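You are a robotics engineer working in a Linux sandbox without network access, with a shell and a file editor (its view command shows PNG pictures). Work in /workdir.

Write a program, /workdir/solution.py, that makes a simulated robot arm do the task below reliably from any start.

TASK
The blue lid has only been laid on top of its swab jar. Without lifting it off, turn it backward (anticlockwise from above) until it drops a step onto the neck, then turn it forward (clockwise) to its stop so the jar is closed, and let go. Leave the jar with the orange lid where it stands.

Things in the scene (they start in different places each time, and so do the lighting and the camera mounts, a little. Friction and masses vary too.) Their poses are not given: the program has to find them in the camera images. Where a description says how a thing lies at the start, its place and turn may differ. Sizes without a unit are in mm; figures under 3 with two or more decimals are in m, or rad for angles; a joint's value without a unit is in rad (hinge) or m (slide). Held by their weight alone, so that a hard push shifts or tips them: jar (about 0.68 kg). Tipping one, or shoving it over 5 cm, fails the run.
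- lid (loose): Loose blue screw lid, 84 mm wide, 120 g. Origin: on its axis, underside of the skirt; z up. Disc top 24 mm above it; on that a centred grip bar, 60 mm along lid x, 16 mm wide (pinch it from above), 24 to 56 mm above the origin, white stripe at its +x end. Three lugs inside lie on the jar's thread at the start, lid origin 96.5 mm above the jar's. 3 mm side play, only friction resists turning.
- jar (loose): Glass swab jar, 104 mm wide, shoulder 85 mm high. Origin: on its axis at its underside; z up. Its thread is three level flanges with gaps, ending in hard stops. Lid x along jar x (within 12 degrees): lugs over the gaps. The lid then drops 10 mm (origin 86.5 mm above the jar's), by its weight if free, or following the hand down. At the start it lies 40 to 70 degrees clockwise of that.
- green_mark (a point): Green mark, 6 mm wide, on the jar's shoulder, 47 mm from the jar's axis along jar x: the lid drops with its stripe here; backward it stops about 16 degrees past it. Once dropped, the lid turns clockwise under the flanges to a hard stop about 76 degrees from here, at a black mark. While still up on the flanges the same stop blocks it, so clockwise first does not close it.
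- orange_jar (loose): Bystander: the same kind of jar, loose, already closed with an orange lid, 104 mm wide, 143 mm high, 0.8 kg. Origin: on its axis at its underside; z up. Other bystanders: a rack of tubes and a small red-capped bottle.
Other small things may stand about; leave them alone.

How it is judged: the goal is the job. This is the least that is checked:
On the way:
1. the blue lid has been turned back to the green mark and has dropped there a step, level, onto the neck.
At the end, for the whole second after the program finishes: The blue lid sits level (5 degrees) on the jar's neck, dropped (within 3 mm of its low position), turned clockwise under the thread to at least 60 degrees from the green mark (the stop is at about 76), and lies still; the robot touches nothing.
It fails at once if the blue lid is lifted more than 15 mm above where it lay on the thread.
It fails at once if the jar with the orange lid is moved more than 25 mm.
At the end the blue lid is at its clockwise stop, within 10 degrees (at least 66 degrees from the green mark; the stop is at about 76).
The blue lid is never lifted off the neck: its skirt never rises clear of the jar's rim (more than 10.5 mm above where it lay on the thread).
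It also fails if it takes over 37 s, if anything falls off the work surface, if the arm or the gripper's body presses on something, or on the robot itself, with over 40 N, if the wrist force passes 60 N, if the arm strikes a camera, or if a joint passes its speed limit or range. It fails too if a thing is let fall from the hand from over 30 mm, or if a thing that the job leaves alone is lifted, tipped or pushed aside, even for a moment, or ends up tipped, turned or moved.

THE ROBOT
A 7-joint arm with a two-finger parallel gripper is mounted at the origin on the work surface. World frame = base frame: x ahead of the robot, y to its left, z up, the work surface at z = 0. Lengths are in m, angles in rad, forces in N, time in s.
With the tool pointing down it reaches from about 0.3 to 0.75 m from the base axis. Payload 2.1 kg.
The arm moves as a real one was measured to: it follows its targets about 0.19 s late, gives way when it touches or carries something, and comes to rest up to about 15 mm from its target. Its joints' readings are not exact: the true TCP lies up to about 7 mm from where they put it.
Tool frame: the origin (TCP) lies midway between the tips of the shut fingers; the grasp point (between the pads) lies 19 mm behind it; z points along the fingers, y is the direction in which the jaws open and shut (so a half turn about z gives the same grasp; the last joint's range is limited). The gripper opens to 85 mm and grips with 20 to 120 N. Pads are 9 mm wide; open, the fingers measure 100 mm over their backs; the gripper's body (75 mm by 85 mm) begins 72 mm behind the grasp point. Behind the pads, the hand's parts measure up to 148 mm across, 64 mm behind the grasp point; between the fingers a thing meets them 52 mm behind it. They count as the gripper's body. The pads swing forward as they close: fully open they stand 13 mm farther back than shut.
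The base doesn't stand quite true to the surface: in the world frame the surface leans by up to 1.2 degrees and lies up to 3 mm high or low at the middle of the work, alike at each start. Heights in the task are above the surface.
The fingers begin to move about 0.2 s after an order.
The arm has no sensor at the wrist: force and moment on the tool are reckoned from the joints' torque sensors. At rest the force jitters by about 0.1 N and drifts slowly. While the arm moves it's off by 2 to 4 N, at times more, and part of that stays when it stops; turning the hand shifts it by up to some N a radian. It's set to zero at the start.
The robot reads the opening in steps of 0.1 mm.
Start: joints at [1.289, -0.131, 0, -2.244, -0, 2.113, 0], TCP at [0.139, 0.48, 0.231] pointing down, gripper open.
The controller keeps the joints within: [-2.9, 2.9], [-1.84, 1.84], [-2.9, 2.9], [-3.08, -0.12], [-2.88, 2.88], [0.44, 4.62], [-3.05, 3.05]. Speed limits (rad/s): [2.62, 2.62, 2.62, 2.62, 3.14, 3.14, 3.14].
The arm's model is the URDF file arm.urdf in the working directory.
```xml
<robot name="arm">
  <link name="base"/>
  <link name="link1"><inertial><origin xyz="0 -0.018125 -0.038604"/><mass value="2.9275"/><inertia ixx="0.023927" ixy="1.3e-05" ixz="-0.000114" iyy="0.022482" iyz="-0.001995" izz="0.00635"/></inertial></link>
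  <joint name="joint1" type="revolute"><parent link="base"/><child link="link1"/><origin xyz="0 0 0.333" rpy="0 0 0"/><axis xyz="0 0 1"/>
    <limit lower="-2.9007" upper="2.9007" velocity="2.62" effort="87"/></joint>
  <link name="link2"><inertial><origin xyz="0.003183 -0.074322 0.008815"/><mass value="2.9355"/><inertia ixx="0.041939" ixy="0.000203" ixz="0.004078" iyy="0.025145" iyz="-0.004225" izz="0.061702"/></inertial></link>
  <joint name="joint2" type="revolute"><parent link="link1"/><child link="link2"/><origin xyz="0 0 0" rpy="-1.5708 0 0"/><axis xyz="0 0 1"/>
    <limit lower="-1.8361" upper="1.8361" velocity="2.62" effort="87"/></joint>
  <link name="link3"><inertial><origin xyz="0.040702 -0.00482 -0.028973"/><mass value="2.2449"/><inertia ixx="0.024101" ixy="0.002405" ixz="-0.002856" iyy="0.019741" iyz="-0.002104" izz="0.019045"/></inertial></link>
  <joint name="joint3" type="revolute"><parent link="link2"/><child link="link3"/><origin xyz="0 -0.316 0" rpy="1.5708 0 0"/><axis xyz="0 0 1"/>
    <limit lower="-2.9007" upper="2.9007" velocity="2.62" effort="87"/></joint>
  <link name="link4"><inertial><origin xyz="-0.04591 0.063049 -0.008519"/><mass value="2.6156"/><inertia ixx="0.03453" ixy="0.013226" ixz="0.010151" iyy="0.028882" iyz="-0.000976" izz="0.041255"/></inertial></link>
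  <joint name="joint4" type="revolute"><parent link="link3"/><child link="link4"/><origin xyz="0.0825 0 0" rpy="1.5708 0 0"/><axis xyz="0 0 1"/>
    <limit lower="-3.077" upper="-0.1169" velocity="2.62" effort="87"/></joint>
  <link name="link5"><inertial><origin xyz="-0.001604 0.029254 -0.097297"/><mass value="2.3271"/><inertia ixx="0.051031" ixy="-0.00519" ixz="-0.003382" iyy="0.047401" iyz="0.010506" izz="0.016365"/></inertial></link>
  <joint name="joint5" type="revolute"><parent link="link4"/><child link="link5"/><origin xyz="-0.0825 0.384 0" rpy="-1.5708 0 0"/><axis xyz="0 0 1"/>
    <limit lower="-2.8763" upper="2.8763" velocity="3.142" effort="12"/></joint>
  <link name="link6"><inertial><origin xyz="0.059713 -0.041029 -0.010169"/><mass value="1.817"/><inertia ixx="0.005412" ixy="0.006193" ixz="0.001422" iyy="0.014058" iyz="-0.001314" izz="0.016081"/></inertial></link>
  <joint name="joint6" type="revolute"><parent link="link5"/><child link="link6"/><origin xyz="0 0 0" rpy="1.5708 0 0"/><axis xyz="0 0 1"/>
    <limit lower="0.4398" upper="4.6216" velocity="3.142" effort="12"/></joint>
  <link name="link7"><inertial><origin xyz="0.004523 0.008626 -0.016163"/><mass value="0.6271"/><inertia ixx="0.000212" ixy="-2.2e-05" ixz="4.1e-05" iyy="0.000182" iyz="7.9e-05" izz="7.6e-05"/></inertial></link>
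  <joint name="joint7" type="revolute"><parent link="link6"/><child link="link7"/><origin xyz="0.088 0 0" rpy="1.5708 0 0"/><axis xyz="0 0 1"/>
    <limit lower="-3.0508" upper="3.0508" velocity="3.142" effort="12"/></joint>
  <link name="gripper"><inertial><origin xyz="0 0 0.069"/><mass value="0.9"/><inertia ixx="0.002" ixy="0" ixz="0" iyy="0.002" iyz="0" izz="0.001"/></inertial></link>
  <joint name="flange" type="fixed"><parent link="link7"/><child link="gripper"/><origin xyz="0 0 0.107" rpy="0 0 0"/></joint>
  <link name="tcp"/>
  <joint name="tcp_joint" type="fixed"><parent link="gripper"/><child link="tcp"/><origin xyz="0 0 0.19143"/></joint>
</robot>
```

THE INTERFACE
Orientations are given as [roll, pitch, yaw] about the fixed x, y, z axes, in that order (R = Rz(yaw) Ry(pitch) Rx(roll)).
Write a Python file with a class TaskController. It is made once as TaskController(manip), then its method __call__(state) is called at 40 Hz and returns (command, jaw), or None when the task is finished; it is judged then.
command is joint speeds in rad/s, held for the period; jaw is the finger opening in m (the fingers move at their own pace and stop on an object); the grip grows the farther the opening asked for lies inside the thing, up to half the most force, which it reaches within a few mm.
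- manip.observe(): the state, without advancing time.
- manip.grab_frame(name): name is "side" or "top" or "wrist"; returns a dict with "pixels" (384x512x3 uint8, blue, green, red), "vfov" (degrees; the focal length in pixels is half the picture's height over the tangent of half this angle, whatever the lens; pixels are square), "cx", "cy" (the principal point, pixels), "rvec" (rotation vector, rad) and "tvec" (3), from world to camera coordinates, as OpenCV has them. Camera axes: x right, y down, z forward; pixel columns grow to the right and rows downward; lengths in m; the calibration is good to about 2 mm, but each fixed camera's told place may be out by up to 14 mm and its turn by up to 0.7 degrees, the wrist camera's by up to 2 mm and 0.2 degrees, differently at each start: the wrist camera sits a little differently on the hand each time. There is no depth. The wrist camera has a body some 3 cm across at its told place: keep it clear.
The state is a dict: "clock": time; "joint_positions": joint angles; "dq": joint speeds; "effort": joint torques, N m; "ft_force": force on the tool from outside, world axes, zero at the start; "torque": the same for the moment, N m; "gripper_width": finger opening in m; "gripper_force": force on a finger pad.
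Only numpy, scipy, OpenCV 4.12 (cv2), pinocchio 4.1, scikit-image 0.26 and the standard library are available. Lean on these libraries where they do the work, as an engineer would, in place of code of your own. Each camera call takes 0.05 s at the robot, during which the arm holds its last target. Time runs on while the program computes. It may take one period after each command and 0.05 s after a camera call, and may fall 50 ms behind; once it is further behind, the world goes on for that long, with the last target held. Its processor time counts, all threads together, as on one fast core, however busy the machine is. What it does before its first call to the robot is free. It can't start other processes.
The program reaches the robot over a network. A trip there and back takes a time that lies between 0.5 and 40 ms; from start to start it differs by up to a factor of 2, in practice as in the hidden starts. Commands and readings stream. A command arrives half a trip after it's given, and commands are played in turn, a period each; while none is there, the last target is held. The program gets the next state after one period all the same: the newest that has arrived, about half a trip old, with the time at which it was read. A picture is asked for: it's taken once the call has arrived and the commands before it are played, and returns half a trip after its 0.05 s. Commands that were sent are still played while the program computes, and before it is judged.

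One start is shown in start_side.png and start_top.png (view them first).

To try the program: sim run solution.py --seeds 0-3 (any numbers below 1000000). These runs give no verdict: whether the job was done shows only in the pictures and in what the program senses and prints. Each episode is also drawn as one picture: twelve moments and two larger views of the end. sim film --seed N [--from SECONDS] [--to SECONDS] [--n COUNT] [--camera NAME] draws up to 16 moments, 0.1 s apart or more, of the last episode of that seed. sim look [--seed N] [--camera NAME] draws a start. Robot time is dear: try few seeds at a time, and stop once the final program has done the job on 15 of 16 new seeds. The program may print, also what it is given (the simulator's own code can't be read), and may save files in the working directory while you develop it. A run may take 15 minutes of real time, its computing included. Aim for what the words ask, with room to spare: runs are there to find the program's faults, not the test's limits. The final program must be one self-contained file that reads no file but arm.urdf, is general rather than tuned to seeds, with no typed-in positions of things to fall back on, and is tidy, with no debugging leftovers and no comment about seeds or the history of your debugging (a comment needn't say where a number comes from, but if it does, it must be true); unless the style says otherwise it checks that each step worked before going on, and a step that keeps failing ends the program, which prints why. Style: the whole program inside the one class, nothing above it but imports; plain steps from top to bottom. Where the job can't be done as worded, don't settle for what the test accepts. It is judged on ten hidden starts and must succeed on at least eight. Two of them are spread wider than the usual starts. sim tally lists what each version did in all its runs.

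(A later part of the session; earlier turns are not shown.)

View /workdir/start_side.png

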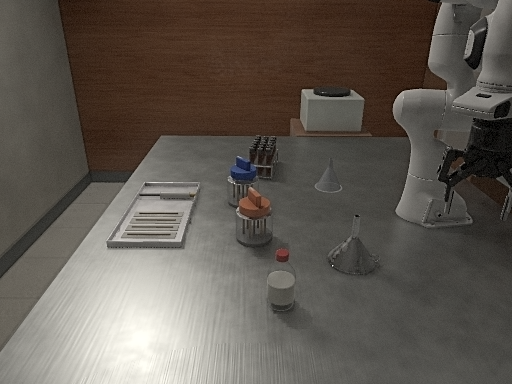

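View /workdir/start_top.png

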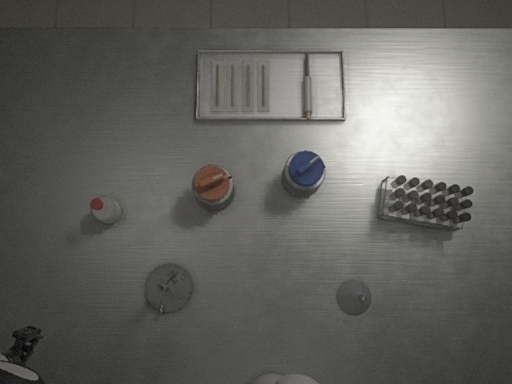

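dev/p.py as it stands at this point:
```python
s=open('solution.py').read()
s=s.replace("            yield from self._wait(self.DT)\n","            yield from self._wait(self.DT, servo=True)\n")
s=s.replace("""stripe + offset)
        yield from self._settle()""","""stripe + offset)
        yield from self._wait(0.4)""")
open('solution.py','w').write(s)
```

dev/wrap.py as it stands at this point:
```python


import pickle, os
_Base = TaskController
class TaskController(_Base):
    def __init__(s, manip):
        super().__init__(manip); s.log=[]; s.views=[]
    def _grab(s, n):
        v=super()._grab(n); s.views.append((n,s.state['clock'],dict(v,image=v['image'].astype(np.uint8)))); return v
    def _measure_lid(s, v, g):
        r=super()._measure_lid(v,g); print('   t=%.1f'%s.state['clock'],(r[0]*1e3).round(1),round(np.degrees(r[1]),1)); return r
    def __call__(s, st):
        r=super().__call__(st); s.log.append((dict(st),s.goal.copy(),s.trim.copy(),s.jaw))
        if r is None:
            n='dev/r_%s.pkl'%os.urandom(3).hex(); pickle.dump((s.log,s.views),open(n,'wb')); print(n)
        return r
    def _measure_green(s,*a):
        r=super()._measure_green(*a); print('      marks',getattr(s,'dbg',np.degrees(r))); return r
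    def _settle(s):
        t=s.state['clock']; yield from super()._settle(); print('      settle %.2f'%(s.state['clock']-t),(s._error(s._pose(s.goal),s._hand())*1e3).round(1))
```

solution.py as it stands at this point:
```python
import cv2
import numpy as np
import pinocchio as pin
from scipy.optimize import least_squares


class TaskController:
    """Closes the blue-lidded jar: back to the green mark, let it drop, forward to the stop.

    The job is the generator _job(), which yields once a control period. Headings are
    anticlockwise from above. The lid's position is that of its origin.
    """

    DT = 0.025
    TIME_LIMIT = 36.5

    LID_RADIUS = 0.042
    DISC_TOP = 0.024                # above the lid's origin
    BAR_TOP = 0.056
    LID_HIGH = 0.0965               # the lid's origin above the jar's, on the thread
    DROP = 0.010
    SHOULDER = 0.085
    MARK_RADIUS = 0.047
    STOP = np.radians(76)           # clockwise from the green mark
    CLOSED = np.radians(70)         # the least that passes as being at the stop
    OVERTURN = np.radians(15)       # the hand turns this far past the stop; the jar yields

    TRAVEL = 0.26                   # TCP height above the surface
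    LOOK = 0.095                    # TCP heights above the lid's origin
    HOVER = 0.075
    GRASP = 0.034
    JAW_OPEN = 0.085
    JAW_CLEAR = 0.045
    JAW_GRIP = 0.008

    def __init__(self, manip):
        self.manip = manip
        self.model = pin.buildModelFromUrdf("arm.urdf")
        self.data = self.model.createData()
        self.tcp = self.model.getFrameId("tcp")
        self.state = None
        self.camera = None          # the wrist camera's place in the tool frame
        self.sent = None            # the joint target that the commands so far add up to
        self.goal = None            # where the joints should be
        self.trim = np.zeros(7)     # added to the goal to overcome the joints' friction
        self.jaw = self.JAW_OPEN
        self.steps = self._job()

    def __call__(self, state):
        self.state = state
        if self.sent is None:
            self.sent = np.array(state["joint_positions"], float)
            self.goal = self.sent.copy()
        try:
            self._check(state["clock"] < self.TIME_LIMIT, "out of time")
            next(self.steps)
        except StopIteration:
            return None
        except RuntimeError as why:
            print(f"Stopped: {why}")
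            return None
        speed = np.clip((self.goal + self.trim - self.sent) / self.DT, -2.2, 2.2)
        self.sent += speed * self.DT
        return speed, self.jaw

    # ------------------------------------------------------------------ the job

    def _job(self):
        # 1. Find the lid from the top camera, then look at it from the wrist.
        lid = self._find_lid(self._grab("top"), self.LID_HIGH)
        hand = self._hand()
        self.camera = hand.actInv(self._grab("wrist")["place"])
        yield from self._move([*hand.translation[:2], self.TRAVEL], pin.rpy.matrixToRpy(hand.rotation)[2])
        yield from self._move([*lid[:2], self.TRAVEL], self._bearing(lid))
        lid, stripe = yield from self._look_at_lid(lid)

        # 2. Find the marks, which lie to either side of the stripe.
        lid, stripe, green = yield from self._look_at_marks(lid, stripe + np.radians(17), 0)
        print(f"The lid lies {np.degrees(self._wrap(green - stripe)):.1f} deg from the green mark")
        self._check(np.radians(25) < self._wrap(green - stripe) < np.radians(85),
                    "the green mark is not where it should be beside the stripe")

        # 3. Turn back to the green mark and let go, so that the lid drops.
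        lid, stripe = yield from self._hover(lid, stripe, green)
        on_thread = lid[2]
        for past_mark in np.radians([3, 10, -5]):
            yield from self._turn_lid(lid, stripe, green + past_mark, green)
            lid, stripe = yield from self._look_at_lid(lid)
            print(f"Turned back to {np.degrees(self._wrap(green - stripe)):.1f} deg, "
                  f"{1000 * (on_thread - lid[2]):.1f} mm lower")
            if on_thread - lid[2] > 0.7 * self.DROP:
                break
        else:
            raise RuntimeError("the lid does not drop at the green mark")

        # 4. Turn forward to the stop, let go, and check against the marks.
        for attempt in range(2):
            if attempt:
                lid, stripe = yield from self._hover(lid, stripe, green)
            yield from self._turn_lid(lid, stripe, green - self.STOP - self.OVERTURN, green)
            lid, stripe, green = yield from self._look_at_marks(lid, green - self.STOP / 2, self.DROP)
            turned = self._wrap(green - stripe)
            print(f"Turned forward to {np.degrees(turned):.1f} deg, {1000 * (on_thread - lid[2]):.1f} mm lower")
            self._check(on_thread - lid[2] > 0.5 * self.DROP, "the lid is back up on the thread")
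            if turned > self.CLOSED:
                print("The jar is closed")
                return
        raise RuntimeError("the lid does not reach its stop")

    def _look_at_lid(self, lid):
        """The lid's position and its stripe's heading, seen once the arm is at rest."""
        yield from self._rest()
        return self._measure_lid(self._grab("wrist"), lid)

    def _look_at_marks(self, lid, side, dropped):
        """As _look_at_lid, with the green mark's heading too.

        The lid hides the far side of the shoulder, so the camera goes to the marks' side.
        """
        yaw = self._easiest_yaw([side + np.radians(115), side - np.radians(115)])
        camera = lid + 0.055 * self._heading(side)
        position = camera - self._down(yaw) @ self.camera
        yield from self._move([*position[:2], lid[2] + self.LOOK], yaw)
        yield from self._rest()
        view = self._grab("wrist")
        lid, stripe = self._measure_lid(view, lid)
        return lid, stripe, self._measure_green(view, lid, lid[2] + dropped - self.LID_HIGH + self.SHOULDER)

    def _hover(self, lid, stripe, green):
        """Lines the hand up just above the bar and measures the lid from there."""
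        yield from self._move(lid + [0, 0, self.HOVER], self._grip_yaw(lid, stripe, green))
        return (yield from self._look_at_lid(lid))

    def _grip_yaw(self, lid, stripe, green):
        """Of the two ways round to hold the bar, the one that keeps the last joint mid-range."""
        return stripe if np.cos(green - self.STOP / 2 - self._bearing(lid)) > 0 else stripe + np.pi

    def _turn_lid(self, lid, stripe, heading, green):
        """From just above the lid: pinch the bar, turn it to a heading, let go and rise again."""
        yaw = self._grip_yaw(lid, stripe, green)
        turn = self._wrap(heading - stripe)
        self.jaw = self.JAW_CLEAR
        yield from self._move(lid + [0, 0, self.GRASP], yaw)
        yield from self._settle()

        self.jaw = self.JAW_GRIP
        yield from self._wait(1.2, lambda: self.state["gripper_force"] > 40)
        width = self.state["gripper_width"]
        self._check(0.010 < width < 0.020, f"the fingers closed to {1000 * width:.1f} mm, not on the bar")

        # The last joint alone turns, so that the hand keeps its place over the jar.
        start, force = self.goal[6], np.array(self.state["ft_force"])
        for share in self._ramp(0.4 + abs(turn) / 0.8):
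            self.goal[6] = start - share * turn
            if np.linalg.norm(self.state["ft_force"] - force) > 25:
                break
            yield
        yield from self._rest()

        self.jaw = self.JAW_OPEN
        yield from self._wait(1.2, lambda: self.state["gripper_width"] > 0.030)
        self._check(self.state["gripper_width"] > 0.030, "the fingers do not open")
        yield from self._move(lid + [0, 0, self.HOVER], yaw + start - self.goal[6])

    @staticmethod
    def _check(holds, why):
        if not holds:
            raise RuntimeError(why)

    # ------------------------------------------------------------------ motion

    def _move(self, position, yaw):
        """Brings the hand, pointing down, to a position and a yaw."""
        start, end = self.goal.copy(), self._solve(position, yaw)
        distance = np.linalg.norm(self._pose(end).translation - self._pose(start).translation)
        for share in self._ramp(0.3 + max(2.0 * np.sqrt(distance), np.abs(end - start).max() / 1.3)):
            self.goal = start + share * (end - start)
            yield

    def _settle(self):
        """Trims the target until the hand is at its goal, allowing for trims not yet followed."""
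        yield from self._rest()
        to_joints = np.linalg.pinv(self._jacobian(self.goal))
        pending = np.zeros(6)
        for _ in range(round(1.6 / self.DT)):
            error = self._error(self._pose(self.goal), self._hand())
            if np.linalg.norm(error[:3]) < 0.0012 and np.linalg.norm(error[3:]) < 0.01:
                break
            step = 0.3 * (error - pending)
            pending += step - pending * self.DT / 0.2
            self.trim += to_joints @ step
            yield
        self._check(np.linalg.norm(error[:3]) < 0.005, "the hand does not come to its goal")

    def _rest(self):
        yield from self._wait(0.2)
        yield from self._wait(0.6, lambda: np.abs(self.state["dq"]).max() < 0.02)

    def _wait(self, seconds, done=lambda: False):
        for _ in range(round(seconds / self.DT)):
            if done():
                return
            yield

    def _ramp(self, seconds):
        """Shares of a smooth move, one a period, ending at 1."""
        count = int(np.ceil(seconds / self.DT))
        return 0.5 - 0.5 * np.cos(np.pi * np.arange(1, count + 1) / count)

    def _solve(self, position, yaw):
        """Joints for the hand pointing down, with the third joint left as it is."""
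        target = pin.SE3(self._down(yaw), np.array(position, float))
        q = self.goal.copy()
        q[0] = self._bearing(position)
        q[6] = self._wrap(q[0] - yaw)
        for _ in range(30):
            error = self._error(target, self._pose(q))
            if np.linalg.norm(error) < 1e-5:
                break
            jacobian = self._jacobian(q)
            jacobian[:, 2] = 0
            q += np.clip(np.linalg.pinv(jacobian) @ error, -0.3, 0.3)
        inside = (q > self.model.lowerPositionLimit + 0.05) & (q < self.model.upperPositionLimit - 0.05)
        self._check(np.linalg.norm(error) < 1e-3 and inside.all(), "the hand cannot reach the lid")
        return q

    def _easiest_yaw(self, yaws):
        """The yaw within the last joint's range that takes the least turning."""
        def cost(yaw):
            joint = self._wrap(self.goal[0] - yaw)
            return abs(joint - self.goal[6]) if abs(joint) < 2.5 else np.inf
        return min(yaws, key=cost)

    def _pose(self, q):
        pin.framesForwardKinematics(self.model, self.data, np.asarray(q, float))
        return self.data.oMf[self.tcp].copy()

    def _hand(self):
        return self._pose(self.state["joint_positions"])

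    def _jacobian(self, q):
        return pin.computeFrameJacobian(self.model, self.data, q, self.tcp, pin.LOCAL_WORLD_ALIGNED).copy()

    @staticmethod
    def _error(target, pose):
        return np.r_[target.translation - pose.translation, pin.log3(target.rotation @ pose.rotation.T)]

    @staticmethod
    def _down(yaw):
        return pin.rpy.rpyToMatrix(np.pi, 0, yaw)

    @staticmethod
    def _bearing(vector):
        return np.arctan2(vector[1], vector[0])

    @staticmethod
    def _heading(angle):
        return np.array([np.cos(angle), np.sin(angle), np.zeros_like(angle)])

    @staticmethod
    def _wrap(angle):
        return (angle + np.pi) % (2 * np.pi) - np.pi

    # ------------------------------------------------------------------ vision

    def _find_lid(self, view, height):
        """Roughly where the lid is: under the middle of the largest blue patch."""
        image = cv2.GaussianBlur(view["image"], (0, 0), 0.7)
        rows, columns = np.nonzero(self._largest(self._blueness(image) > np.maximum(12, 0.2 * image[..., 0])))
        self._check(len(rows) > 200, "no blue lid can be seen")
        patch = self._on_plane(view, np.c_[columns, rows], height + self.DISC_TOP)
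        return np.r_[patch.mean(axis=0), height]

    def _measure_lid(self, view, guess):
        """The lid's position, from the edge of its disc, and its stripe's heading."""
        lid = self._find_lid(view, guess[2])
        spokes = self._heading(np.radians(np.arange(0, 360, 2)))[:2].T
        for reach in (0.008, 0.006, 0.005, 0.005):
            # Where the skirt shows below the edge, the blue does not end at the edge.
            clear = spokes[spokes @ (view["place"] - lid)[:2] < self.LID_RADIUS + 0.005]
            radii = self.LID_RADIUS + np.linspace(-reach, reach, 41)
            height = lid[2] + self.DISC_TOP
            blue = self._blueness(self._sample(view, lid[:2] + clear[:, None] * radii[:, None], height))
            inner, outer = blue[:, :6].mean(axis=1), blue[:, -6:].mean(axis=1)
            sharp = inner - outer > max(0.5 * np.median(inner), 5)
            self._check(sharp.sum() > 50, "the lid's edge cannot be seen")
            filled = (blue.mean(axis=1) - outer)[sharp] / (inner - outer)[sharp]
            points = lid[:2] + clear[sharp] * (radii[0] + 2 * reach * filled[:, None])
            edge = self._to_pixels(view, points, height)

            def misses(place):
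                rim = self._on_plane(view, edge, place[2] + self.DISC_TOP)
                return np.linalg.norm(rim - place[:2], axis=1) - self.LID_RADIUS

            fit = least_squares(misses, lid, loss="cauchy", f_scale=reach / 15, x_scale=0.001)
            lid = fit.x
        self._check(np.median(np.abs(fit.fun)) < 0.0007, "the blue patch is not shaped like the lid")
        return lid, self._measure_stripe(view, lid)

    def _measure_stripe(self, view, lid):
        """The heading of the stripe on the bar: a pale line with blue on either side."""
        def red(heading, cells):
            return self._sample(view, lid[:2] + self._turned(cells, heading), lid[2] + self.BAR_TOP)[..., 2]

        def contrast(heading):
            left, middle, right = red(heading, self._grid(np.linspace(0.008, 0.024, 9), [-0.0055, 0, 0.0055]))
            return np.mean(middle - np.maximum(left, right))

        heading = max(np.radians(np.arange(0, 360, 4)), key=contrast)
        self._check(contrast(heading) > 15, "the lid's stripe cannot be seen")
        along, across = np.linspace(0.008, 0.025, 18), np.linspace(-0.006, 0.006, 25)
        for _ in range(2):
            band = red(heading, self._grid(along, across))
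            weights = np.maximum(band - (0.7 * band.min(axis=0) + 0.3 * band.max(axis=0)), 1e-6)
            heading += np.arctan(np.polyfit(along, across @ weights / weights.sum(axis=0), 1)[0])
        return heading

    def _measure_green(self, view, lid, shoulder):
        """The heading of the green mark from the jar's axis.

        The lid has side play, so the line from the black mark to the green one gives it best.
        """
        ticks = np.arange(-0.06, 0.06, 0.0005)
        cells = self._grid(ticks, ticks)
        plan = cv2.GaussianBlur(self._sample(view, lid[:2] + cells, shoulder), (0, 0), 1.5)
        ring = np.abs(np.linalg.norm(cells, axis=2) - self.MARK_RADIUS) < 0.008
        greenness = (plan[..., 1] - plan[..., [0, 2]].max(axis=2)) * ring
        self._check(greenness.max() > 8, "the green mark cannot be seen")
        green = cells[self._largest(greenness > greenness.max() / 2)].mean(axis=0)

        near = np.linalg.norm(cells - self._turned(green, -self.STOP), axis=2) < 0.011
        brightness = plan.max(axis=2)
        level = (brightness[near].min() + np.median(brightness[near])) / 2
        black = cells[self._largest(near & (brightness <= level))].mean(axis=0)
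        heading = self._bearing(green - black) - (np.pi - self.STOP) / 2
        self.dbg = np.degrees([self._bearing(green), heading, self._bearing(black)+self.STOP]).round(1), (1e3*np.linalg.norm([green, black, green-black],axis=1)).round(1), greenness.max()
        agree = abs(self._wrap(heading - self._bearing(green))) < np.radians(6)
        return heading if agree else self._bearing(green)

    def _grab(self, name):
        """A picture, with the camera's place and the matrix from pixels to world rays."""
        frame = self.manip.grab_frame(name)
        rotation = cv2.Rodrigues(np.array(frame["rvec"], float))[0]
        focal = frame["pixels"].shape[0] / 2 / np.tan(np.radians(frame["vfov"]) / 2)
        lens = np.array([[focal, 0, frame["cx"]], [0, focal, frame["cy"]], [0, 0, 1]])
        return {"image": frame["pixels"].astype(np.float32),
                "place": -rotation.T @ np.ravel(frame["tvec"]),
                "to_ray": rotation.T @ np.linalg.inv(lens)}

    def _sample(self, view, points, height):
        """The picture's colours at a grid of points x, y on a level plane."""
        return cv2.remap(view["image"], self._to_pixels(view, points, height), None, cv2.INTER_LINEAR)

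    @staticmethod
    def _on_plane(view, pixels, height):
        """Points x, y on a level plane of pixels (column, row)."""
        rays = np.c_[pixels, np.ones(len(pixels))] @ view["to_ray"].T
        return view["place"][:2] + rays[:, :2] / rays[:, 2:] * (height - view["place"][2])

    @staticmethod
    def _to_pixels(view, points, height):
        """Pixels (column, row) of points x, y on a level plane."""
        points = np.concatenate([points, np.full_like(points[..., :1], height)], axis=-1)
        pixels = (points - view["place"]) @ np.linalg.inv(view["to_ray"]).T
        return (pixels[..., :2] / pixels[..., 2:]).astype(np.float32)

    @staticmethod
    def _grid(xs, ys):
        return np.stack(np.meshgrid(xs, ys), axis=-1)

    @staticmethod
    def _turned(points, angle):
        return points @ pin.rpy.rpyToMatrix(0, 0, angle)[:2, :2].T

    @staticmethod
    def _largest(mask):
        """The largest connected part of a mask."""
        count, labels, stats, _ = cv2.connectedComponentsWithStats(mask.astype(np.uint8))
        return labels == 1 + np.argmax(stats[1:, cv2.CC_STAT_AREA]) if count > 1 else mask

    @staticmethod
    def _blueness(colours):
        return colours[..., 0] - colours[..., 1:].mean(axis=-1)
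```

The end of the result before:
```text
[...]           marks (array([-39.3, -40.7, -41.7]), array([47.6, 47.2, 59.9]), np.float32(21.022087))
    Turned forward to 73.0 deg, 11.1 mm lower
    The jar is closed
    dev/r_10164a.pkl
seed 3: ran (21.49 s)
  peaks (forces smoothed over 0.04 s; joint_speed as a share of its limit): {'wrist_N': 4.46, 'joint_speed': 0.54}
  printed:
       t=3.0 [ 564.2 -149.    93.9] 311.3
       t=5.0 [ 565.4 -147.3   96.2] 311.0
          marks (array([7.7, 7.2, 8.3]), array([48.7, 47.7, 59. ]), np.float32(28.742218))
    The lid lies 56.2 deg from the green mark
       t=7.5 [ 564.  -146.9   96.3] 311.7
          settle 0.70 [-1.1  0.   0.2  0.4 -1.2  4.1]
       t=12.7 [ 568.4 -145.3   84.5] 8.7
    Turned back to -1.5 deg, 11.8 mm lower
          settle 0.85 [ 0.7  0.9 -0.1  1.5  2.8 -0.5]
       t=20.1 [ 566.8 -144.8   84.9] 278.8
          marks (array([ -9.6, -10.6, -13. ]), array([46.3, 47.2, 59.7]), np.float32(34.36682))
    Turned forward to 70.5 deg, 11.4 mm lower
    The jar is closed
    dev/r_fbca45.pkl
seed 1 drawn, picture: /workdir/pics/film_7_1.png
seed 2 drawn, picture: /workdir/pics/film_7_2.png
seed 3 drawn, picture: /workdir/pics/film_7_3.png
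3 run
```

```bash
cd /workdir; cat > dev/p.py <<'E'
s=open('solution.py').read()
a=s.index('    def _job(self):'); b=s.index('    def _grip_yaw')
s=s[:a]+'''    def _job(self):
        # 1. Find the lid from the top camera, then look at it from high above.
        lid = self._find_lid(self._grab("top"), self.LID_HIGH)
        yield from self._move([*self._hand().translation[:2], self.TRAVEL], self._hand_yaw())
        yield from self._move([*lid[:2], self.TRAVEL], self._bearing(lid))
        lid, stripe = yield from self._look_at_lid(lid)

        # 2. Find the marks, which lie to either side of the stripe.
        lid, stripe, green = yield from self._look_at_marks(lid, stripe + np.radians(17), self.LID_HIGH)
        print(f"The lid lies {np.degrees(self._wrap(green - stripe)):.1f} deg from the green mark")
        self._check(np.radians(25) < self._wrap(green - stripe) < np.radians(85),
                    "the green mark is not where it should be beside the stripe")

        # 3. Line the hand up with the bar. The two views also show how the camera sits on the hand.
        first_lid, first_yaw = lid, self._hand_yaw()
        lid, stripe = yield from self._hover(lid, stripe, green)
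        self.camera_error = self._camera_error(first_lid, first_yaw, lid, self._hand_yaw())
        lid, stripe = yield from self._look_at_lid(lid)
        on_thread = lid[2]

        # 4. Turn back to the green mark and let go, so that the lid drops.
        for past_mark in np.radians([3, 10, -5]):
            yield from self._turn_lid(lid, stripe, green + past_mark, green)
            lid, stripe = yield from self._look_at_lid(lid)
            print(f"Turned back to {np.degrees(self._wrap(green - stripe)):.1f} deg, "
                  f"{1000 * (on_thread - lid[2]):.1f} mm lower")
            if on_thread - lid[2] > 0.7 * self.DROP:
                break
        else:
            raise RuntimeError("the lid does not drop at the green mark")

        # 5. Turn forward to the stop, let go, and check against the marks.
        for attempt in range(2):
            if attempt:
                lid, stripe = yield from self._hover(lid, stripe, green)
            yield from self._turn_lid(lid, stripe, green - self.STOP - self.OVERTURN, green)
            lid, stripe, green = yield from self._look_at_marks(
                lid, green - self.STOP / 2, self.LID_HIGH - self.DROP)
            turned = self._wrap(green - stripe)
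            print(f"Turned forward to {np.degrees(turned):.1f} deg, {1000 * (on_thread - lid[2]):.1f} mm lower")
            self._check(on_thread - lid[2] > 0.5 * self.DROP, "the lid is back up on the thread")
            if turned > self.CLOSED:
                print("The jar is closed")
                return
        raise RuntimeError("the lid does not reach its stop")

    def _look_at_lid(self, lid):
        """The lid's position and its stripe's heading, seen once the arm is at rest."""
        yield from self._rest()
        return self._measure_lid(self._grab("wrist"), lid)

    def _look_at_marks(self, lid, side, lid_height):
        """As _look_at_lid, with the green mark's heading too.

        The lid hides the far side of the shoulder, so the hand swings the camera, which
        sits on the tool's -x side, round to the marks' side, by the shortest turn that does it.
        """
        wrists = np.linspace(-2.9, 2.9, 200)
        wrists = wrists[np.abs(self._wrap(self._bearing(lid) - wrists + np.pi - side)) < np.radians(16)]
        wrist = wrists[np.argmin(np.abs(wrists - self.goal[6]))]
        yield from self._move(lid + [0, 0, self.HOVER], self._bearing(lid) - wrist)
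        yield from self._rest()
        view = self._grab("wrist")
        lid, stripe = self._measure_lid(view, lid)
        return lid, stripe, self._measure_green(view, lid, lid[2] - lid_height + self.SHOULDER)

    def _hover(self, lid, stripe, green):
        """Lines the hand up just above the bar and measures the lid from there."""
        yield from self._move(lid + [0, 0, self.HOVER], self._grip_yaw(lid, stripe, green))
        return (yield from self._look_at_lid(lid))

    def _camera_error(self, first_lid, first_yaw, second_lid, second_yaw):
        """The error in the camera's told place, along the tool's axes, from two sightings of the lid.

        It turns with the hand while the lid stays put. Damping keeps it small if the yaws are alike.
        """
        turn = (self._down(second_yaw) - self._down(first_yaw))[:2]
        return np.linalg.solve(turn.T @ turn + 0.15 * np.eye(3), turn.T @ (second_lid - first_lid)[:2])

'''+s[b:]
a=s.index('    def _easiest_yaw'); b=s.index('    def _pose(')
s=s[:a]+s[b:]
s=s.replace('''    def _jacobian(''','''    def _hand_yaw(self):
        return self._bearing(self._hand().rotation[:, 0])

    def _jacobian(''')
s=s.replace('''        self.camera = None          # the wrist camera's place in the tool frame
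''','').replace('''        self.jaw = self.JAW_OPEN
        self.steps''','''        self.camera_error = np.zeros(3)
        self.jaw = self.JAW_OPEN
        self.steps''')
s=s.replace('''"place": -rotation.T @ np.ravel(frame["tvec"]),''','''"place": -rotation.T @ np.ravel(frame["tvec"]) - self._hand().rotation @ self.camera_error,''')
s=s.replace('''    LOOK = 0.095                    # TCP heights above the lid's origin
    HOVER = 0.075
''','''    HOVER = 0.075                   # TCP heights above the lid's origin
''').replace('OVERTURN = np.radians(15)       #','OVERTURN = np.radians(8)        #').replace('< 0.0012 and','< 0.0009 and')
open('solution.py','w').write(s)
E
python dev/p.py
cat >> dev/wrap.py <<'E'
    def _camera_error(s,*a):
        r=super()._camera_error(*a); print('      cam err',(r*1e3).round(1)); return r
E
cat solution.py dev/wrap.py > dbg.py; sim run dbg.py --seeds 1-4
```

```text
seed 1: ran (23.26 s)
  peaks (forces smoothed over 0.04 s; joint_speed as a share of its limit): {'wrist_N': 4.16, 'joint_speed': 0.56}
  printed:
       t=2.9 [ 609.2 -118.3   92.9] 331.8
       t=5.9 [ 605.2 -111.8   93.7] 331.7
          marks (array([30.3, 30.8, 31.6]), array([48.8, 48.6, 59.1]), np.float32(24.071487))
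    The lid lies 59.1 deg from the green mark
       t=8.6 [ 608.  -116.5   94.2] 331.5
          cam err [1.9 2.1 0. ]
       t=8.9 [ 607.4 -113.8   94.2] 331.6
          settle 0.47 [ 0.1 -0.1  0.5  1.4 -5.7  6.2]
       t=14.0 [ 609.2 -111.7   84.4] 33.0
    Turned back to -2.2 deg, 9.8 mm lower
          settle 0.68 [ 0.2  0.8  0.3  1.8  0.6 -5.5]
       t=21.9 [ 610.4 -114.8   84.1] 309.4
          marks (array([22.8, 20.8, 21.5]), array([48.7, 46.8, 59.6]), np.float32(18.85875))
    Turned forward to 71.4 deg, 10.1 mm lower
    The jar is closed
    dev/r_8e6ade.pkl
seed 2: ran (22.66 s)
  peaks (forces smoothed over 0.04 s; joint_speed as a share of its limit): {'wrist_N': 5.31, 'joint_speed': 0.58}
  printed:
       t=2.5 [455.1 233.8  88.8] 280.7
       t=4.3 [452.1 237.4  88.9] 280.6
          marks (array([-22.8, -23.3, -23.5]), array([48. , 47.7, 59.4]), np.float32(25.060127))
    The lid lies 56.1 deg from the green mark
       t=7.5 [452.5 232.9  90.4] 280.3
          cam err [2.2 0.2 0. ]
       t=7.7 [452.3 235.1  90.4] 280.2
          settle 0.47 [-0.   0.8  0.4  3.9 -6.5 -3.3]
       t=12.7 [454.2 236.1  80.6] 335.1
    Turned back to 1.6 deg, 9.8 mm lower
          settle 0.23 [ 0.3 -0.7  0.  -1.   3.  -2.4]
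       t=21.3 [454.3 236.9  79. ] 254.0
          marks (array([-30.7, -32.1, -32.9]), array([47.5, 47.1, 59.7]), np.float32(25.515625))
    Turned forward to 73.9 deg, 11.4 mm lower
    The jar is closed
    dev/r_564834.pkl
seed 3: ran (37.17 s)
  peaks (forces smoothed over 0.04 s; joint_speed as a share of its limit): {'wrist_N': 4.55, 'joint_speed': 0.58}
  printed:
       t=3.0 [ 564.3 -149.    93.9] 311.2
       t=5.7 [ 564.5 -145.1   95.1] 311.9
          marks (array([8.1, 7. , 8.2]), array([48.4, 47. , 58.6]), np.float32(26.630585))
    The lid lies 55.2 deg from the green mark
       t=8.9 [ 564.  -146.9   96.3] 312.0
          cam err [0.4 0.7 0. ]
       t=9.1 [ 564.2 -146.    96.3] 312.0
          settle 1.68 [-0.5  0.6  0.4  2.1 -0.5 -0.8]
       t=15.3 [ 568.1 -147.1   84.7] 8.7
    Turned back to -1.7 deg, 11.6 mm lower
          settle 0.85 [ 0.8 -0.2 -0.   1.4  2.1  3.6]
       t=24.5 [ 568.8 -146.7   85.4] 285.2
          marks (array([-2.8, -5.2, -6.8]), array([46.2, 45.6, 59. ]), np.float32(25.381119))
    Turned forward to 69.6 deg, 10.9 mm lower
       t=28.0 [ 568.9 -147.    86. ] 285.6
          settle 0.93 [-0.8  0.2  0.4 -2.9  0.3 -0. ]
       t=35.8 [ 567.2 -146.5   84.8] 271.0
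          marks (array([-12.1, -13.1, -12.6]), array([47.9, 47. , 58.7]), np.float32(26.598328))
    Turned forward to 76.0 deg, 11.6 mm lower
    The jar is closed
    dev/r_a0ae46.pkl
seed 4: ran (25.02 s)
  peaks (forces smoothed over 0.04 s; joint_speed as a share of its limit): {'wrist_N': 5.19, 'joint_speed': 0.58}
  printed:
       t=2.7 [576.7 149.2  87.8] 280.2
       t=4.7 [575.9 152.8  87.8] 279.6
          marks (array([-24.6, -23.8, -23.6]), array([48.3, 48.6, 59. ]), np.float32(21.319954))
    The lid lies 56.6 deg from the green mark
       t=7.9 [574.7 150.6  88.4] 279.8
          cam err [0.9 0.8 0. ]
       t=8.1 [575.3 151.7  88.4] 279.8
          settle 1.65 [-0.8  0.2  0.3  2.   0.7 -0.8]
       t=14.3 [577.6 151.1  78.5] 339.6
    Turned back to -3.4 deg, 9.9 mm lower
          settle 0.88 [0.3 0.7 0.3 0.5 2.6 0.9]
       t=23.7 [580.2 151.5  78.2] 254.3
          marks (array([-31.7, -33.3, -35. ]), array([46.5, 46.5, 59.3]), np.float32(19.70502))
    Turned forward to 72.3 deg, 10.2 mm lower
    The jar is closed
    dev/r_1b9246.pkl
seed 1 drawn, picture: /workdir/pics/film_11_1.png
seed 2 drawn, picture: /workdir/pics/film_11_2.png
seed 3 drawn, picture: /workdir/pics/film_11_3.png
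seed 4 drawn, picture: /workdir/pics/film_11_4.png
4 run
```

```bash
cd /workdir; cat solution.py dev/wrap.py > dbg.py; python - <<'E'
s=open('dbg.py').read()
s=s.replace("        self.jaw = self.JAW_GRIP\n","        self._grab('wrist')\n        self.jaw = self.JAW_GRIP\n")
s=s.replace("        # The last joint alone","        yield from self._wait(.3); self._grab('wrist')\n        # The last joint alone")
s=s.replace("        yield from self._rest()\n\n        self.jaw = self.JAW_OPEN","        yield from self._rest(); self._grab('wrist')\n\n        self.jaw = self.JAW_OPEN")
s=s.replace('''"the fingers do not open")\n''','''"the fingers do not open"); yield from self._wait(.5); self._grab('wrist')\n''')
s=s.replace("range(2):\n            if attempt","range(1):\n            if attempt")
s=s.replace("dict(v,image=","dict(v,hand=s._hand().homogeneous,image=")
open('dbg.py','w').write(s)
E
sim run dbg.py --seeds 3 | tee dev/out; cat > dev/v6.py <<'E'
exec(open('dev/v.py').read().split('for fn')[0])
sys.path.insert(0,'.')
import solution
c=solution.TaskController(None); ims=[]
c._measure_stripe=lambda *a:0
log,views=pickle.load(open(sys.argv[1],'rb'))
for n,t,v in views[2:]:
    ims.append(v['image'][120:340,130:380].copy()); v['image']=v['image'].astype(np.float32); H=v['hand']
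    try:
        lid,s=c._measure_lid(v,np.array([0,0,.09])); print('%.1f'%t,(lid*1e3).round(1),'tcp',(H[:3,3]*1e3).round(1),'rel',(1e3*H[:3,:3].T@(lid+[0,0,.024]-H[:3,3])).round(1))
    except Exception as e: print(t,e)
ims+=[ims[0]*0]*(-len(ims)%5)
cv2.imwrite('dev/a.png',cv2.resize(np.vstack([np.hstack(ims[i:i+5]) for i in range(0,len(ims),5)]),None,fx=1.4,fy=1.4))
E
python dev/v6.py $(grep -o 'dev/r_.*pkl' dev/out)
```

View /workdir/dev/a.png

```text
seed 3: ran (27.85 s)
  peaks (forces smoothed over 0.04 s; joint_speed as a share of its limit): {'wrist_N': 4.52, 'joint_speed': 0.58}
  printed:
       t=3.0 [ 564.3 -149.    93.9] 311.2
       t=5.7 [ 564.5 -145.1   95.1] 311.9
          marks (array([8.1, 7. , 8.2]), array([48.4, 47. , 58.6]), np.float32(26.630585))
    The lid lies 55.2 deg from the green mark
       t=8.9 [ 564.  -146.9   96.3] 312.0
          cam err [0.4 0.7 0. ]
       t=9.1 [ 564.2 -146.    96.3] 312.0
          settle 1.68 [-0.5  0.6  0.4  2.1 -0.5 -0.8]
       t=16.2 [ 568.1 -147.1   84.7] 8.7
    Turned back to -1.6 deg, 11.6 mm lower
          settle 0.85 [ 0.8 -0.2 -0.   1.3  2.1  3.1]
       t=26.5 [ 568.8 -146.6   85.4] 285.0
          marks (array([-3. , -5.5, -7. ]), array([46.2, 45.5, 58.9]), np.float32(25.49366))
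    Turned forward to 69.5 deg, 11.0 mm lower
    Stopped: the lid does not reach its stop
    dev/r_0ea279.pkl
seed 3 drawn, picture: /workdir/pics/film_12_3.png
1 run
5.7 [ 564.5 -145.1   95.1] tcp [ 560.3 -145.9  169.3] rel [-3.1  4.3 50.1]
8.9 [ 564.  -146.9   96.3] tcp [ 561.6 -146.4  169.7] rel [ 2.5 -2.  49.3]
9.1 [ 564.2 -146.    96.3] tcp [ 561.6 -146.4  169.7] rel [ 2.1 -2.7 49.3]
11.5 [ 564.7 -145.    96.6] tcp [ 564.8 -146.6  129.9] rel [-1.2 -1.   9.3]
12.3 [ 562.9 -145.9   96.8] tcp [ 563.8 -146.   131.1] rel [-0.7  0.6 10.3]
14.4 [ 563.  -144.3   94.3] tcp [ 562.8 -143.7  129.6] rel [ 0.1  0.6 11.2]
15.2 [ 568.6 -146.4   85.1] tcp [ 563.1 -143.8  130.1] rel [ 5.   3.3 21. ]
16.2 [ 568.1 -147.1   84.7] tcp [ 566.7 -144.7  170.9] rel [-0.9  1.8 62.2]
17.9 [ 568.3 -146.1   85.5] tcp [ 567.4 -147.   118.7] rel [ 1.  -0.8  9.2]
18.7 [ 568.8 -147.9   85.7] tcp [ 570.  -147.4  118.6] rel [-1.3  0.3  8.9]
21.4 [ 569.9 -146.2   87. ] tcp [ 570.4 -147.7  119. ] rel [-1.6  0.2  8. ]
22.2 [ 569.4 -146.1   86.3] tcp [ 570.  -147.6  117.6] rel [-1.6  0.2  7.3]
26.5 [ 568.8 -146.6   85.4] tcp [ 578.3 -149.6  153.9] rel [ 9.3 -5.5 44.3]
```

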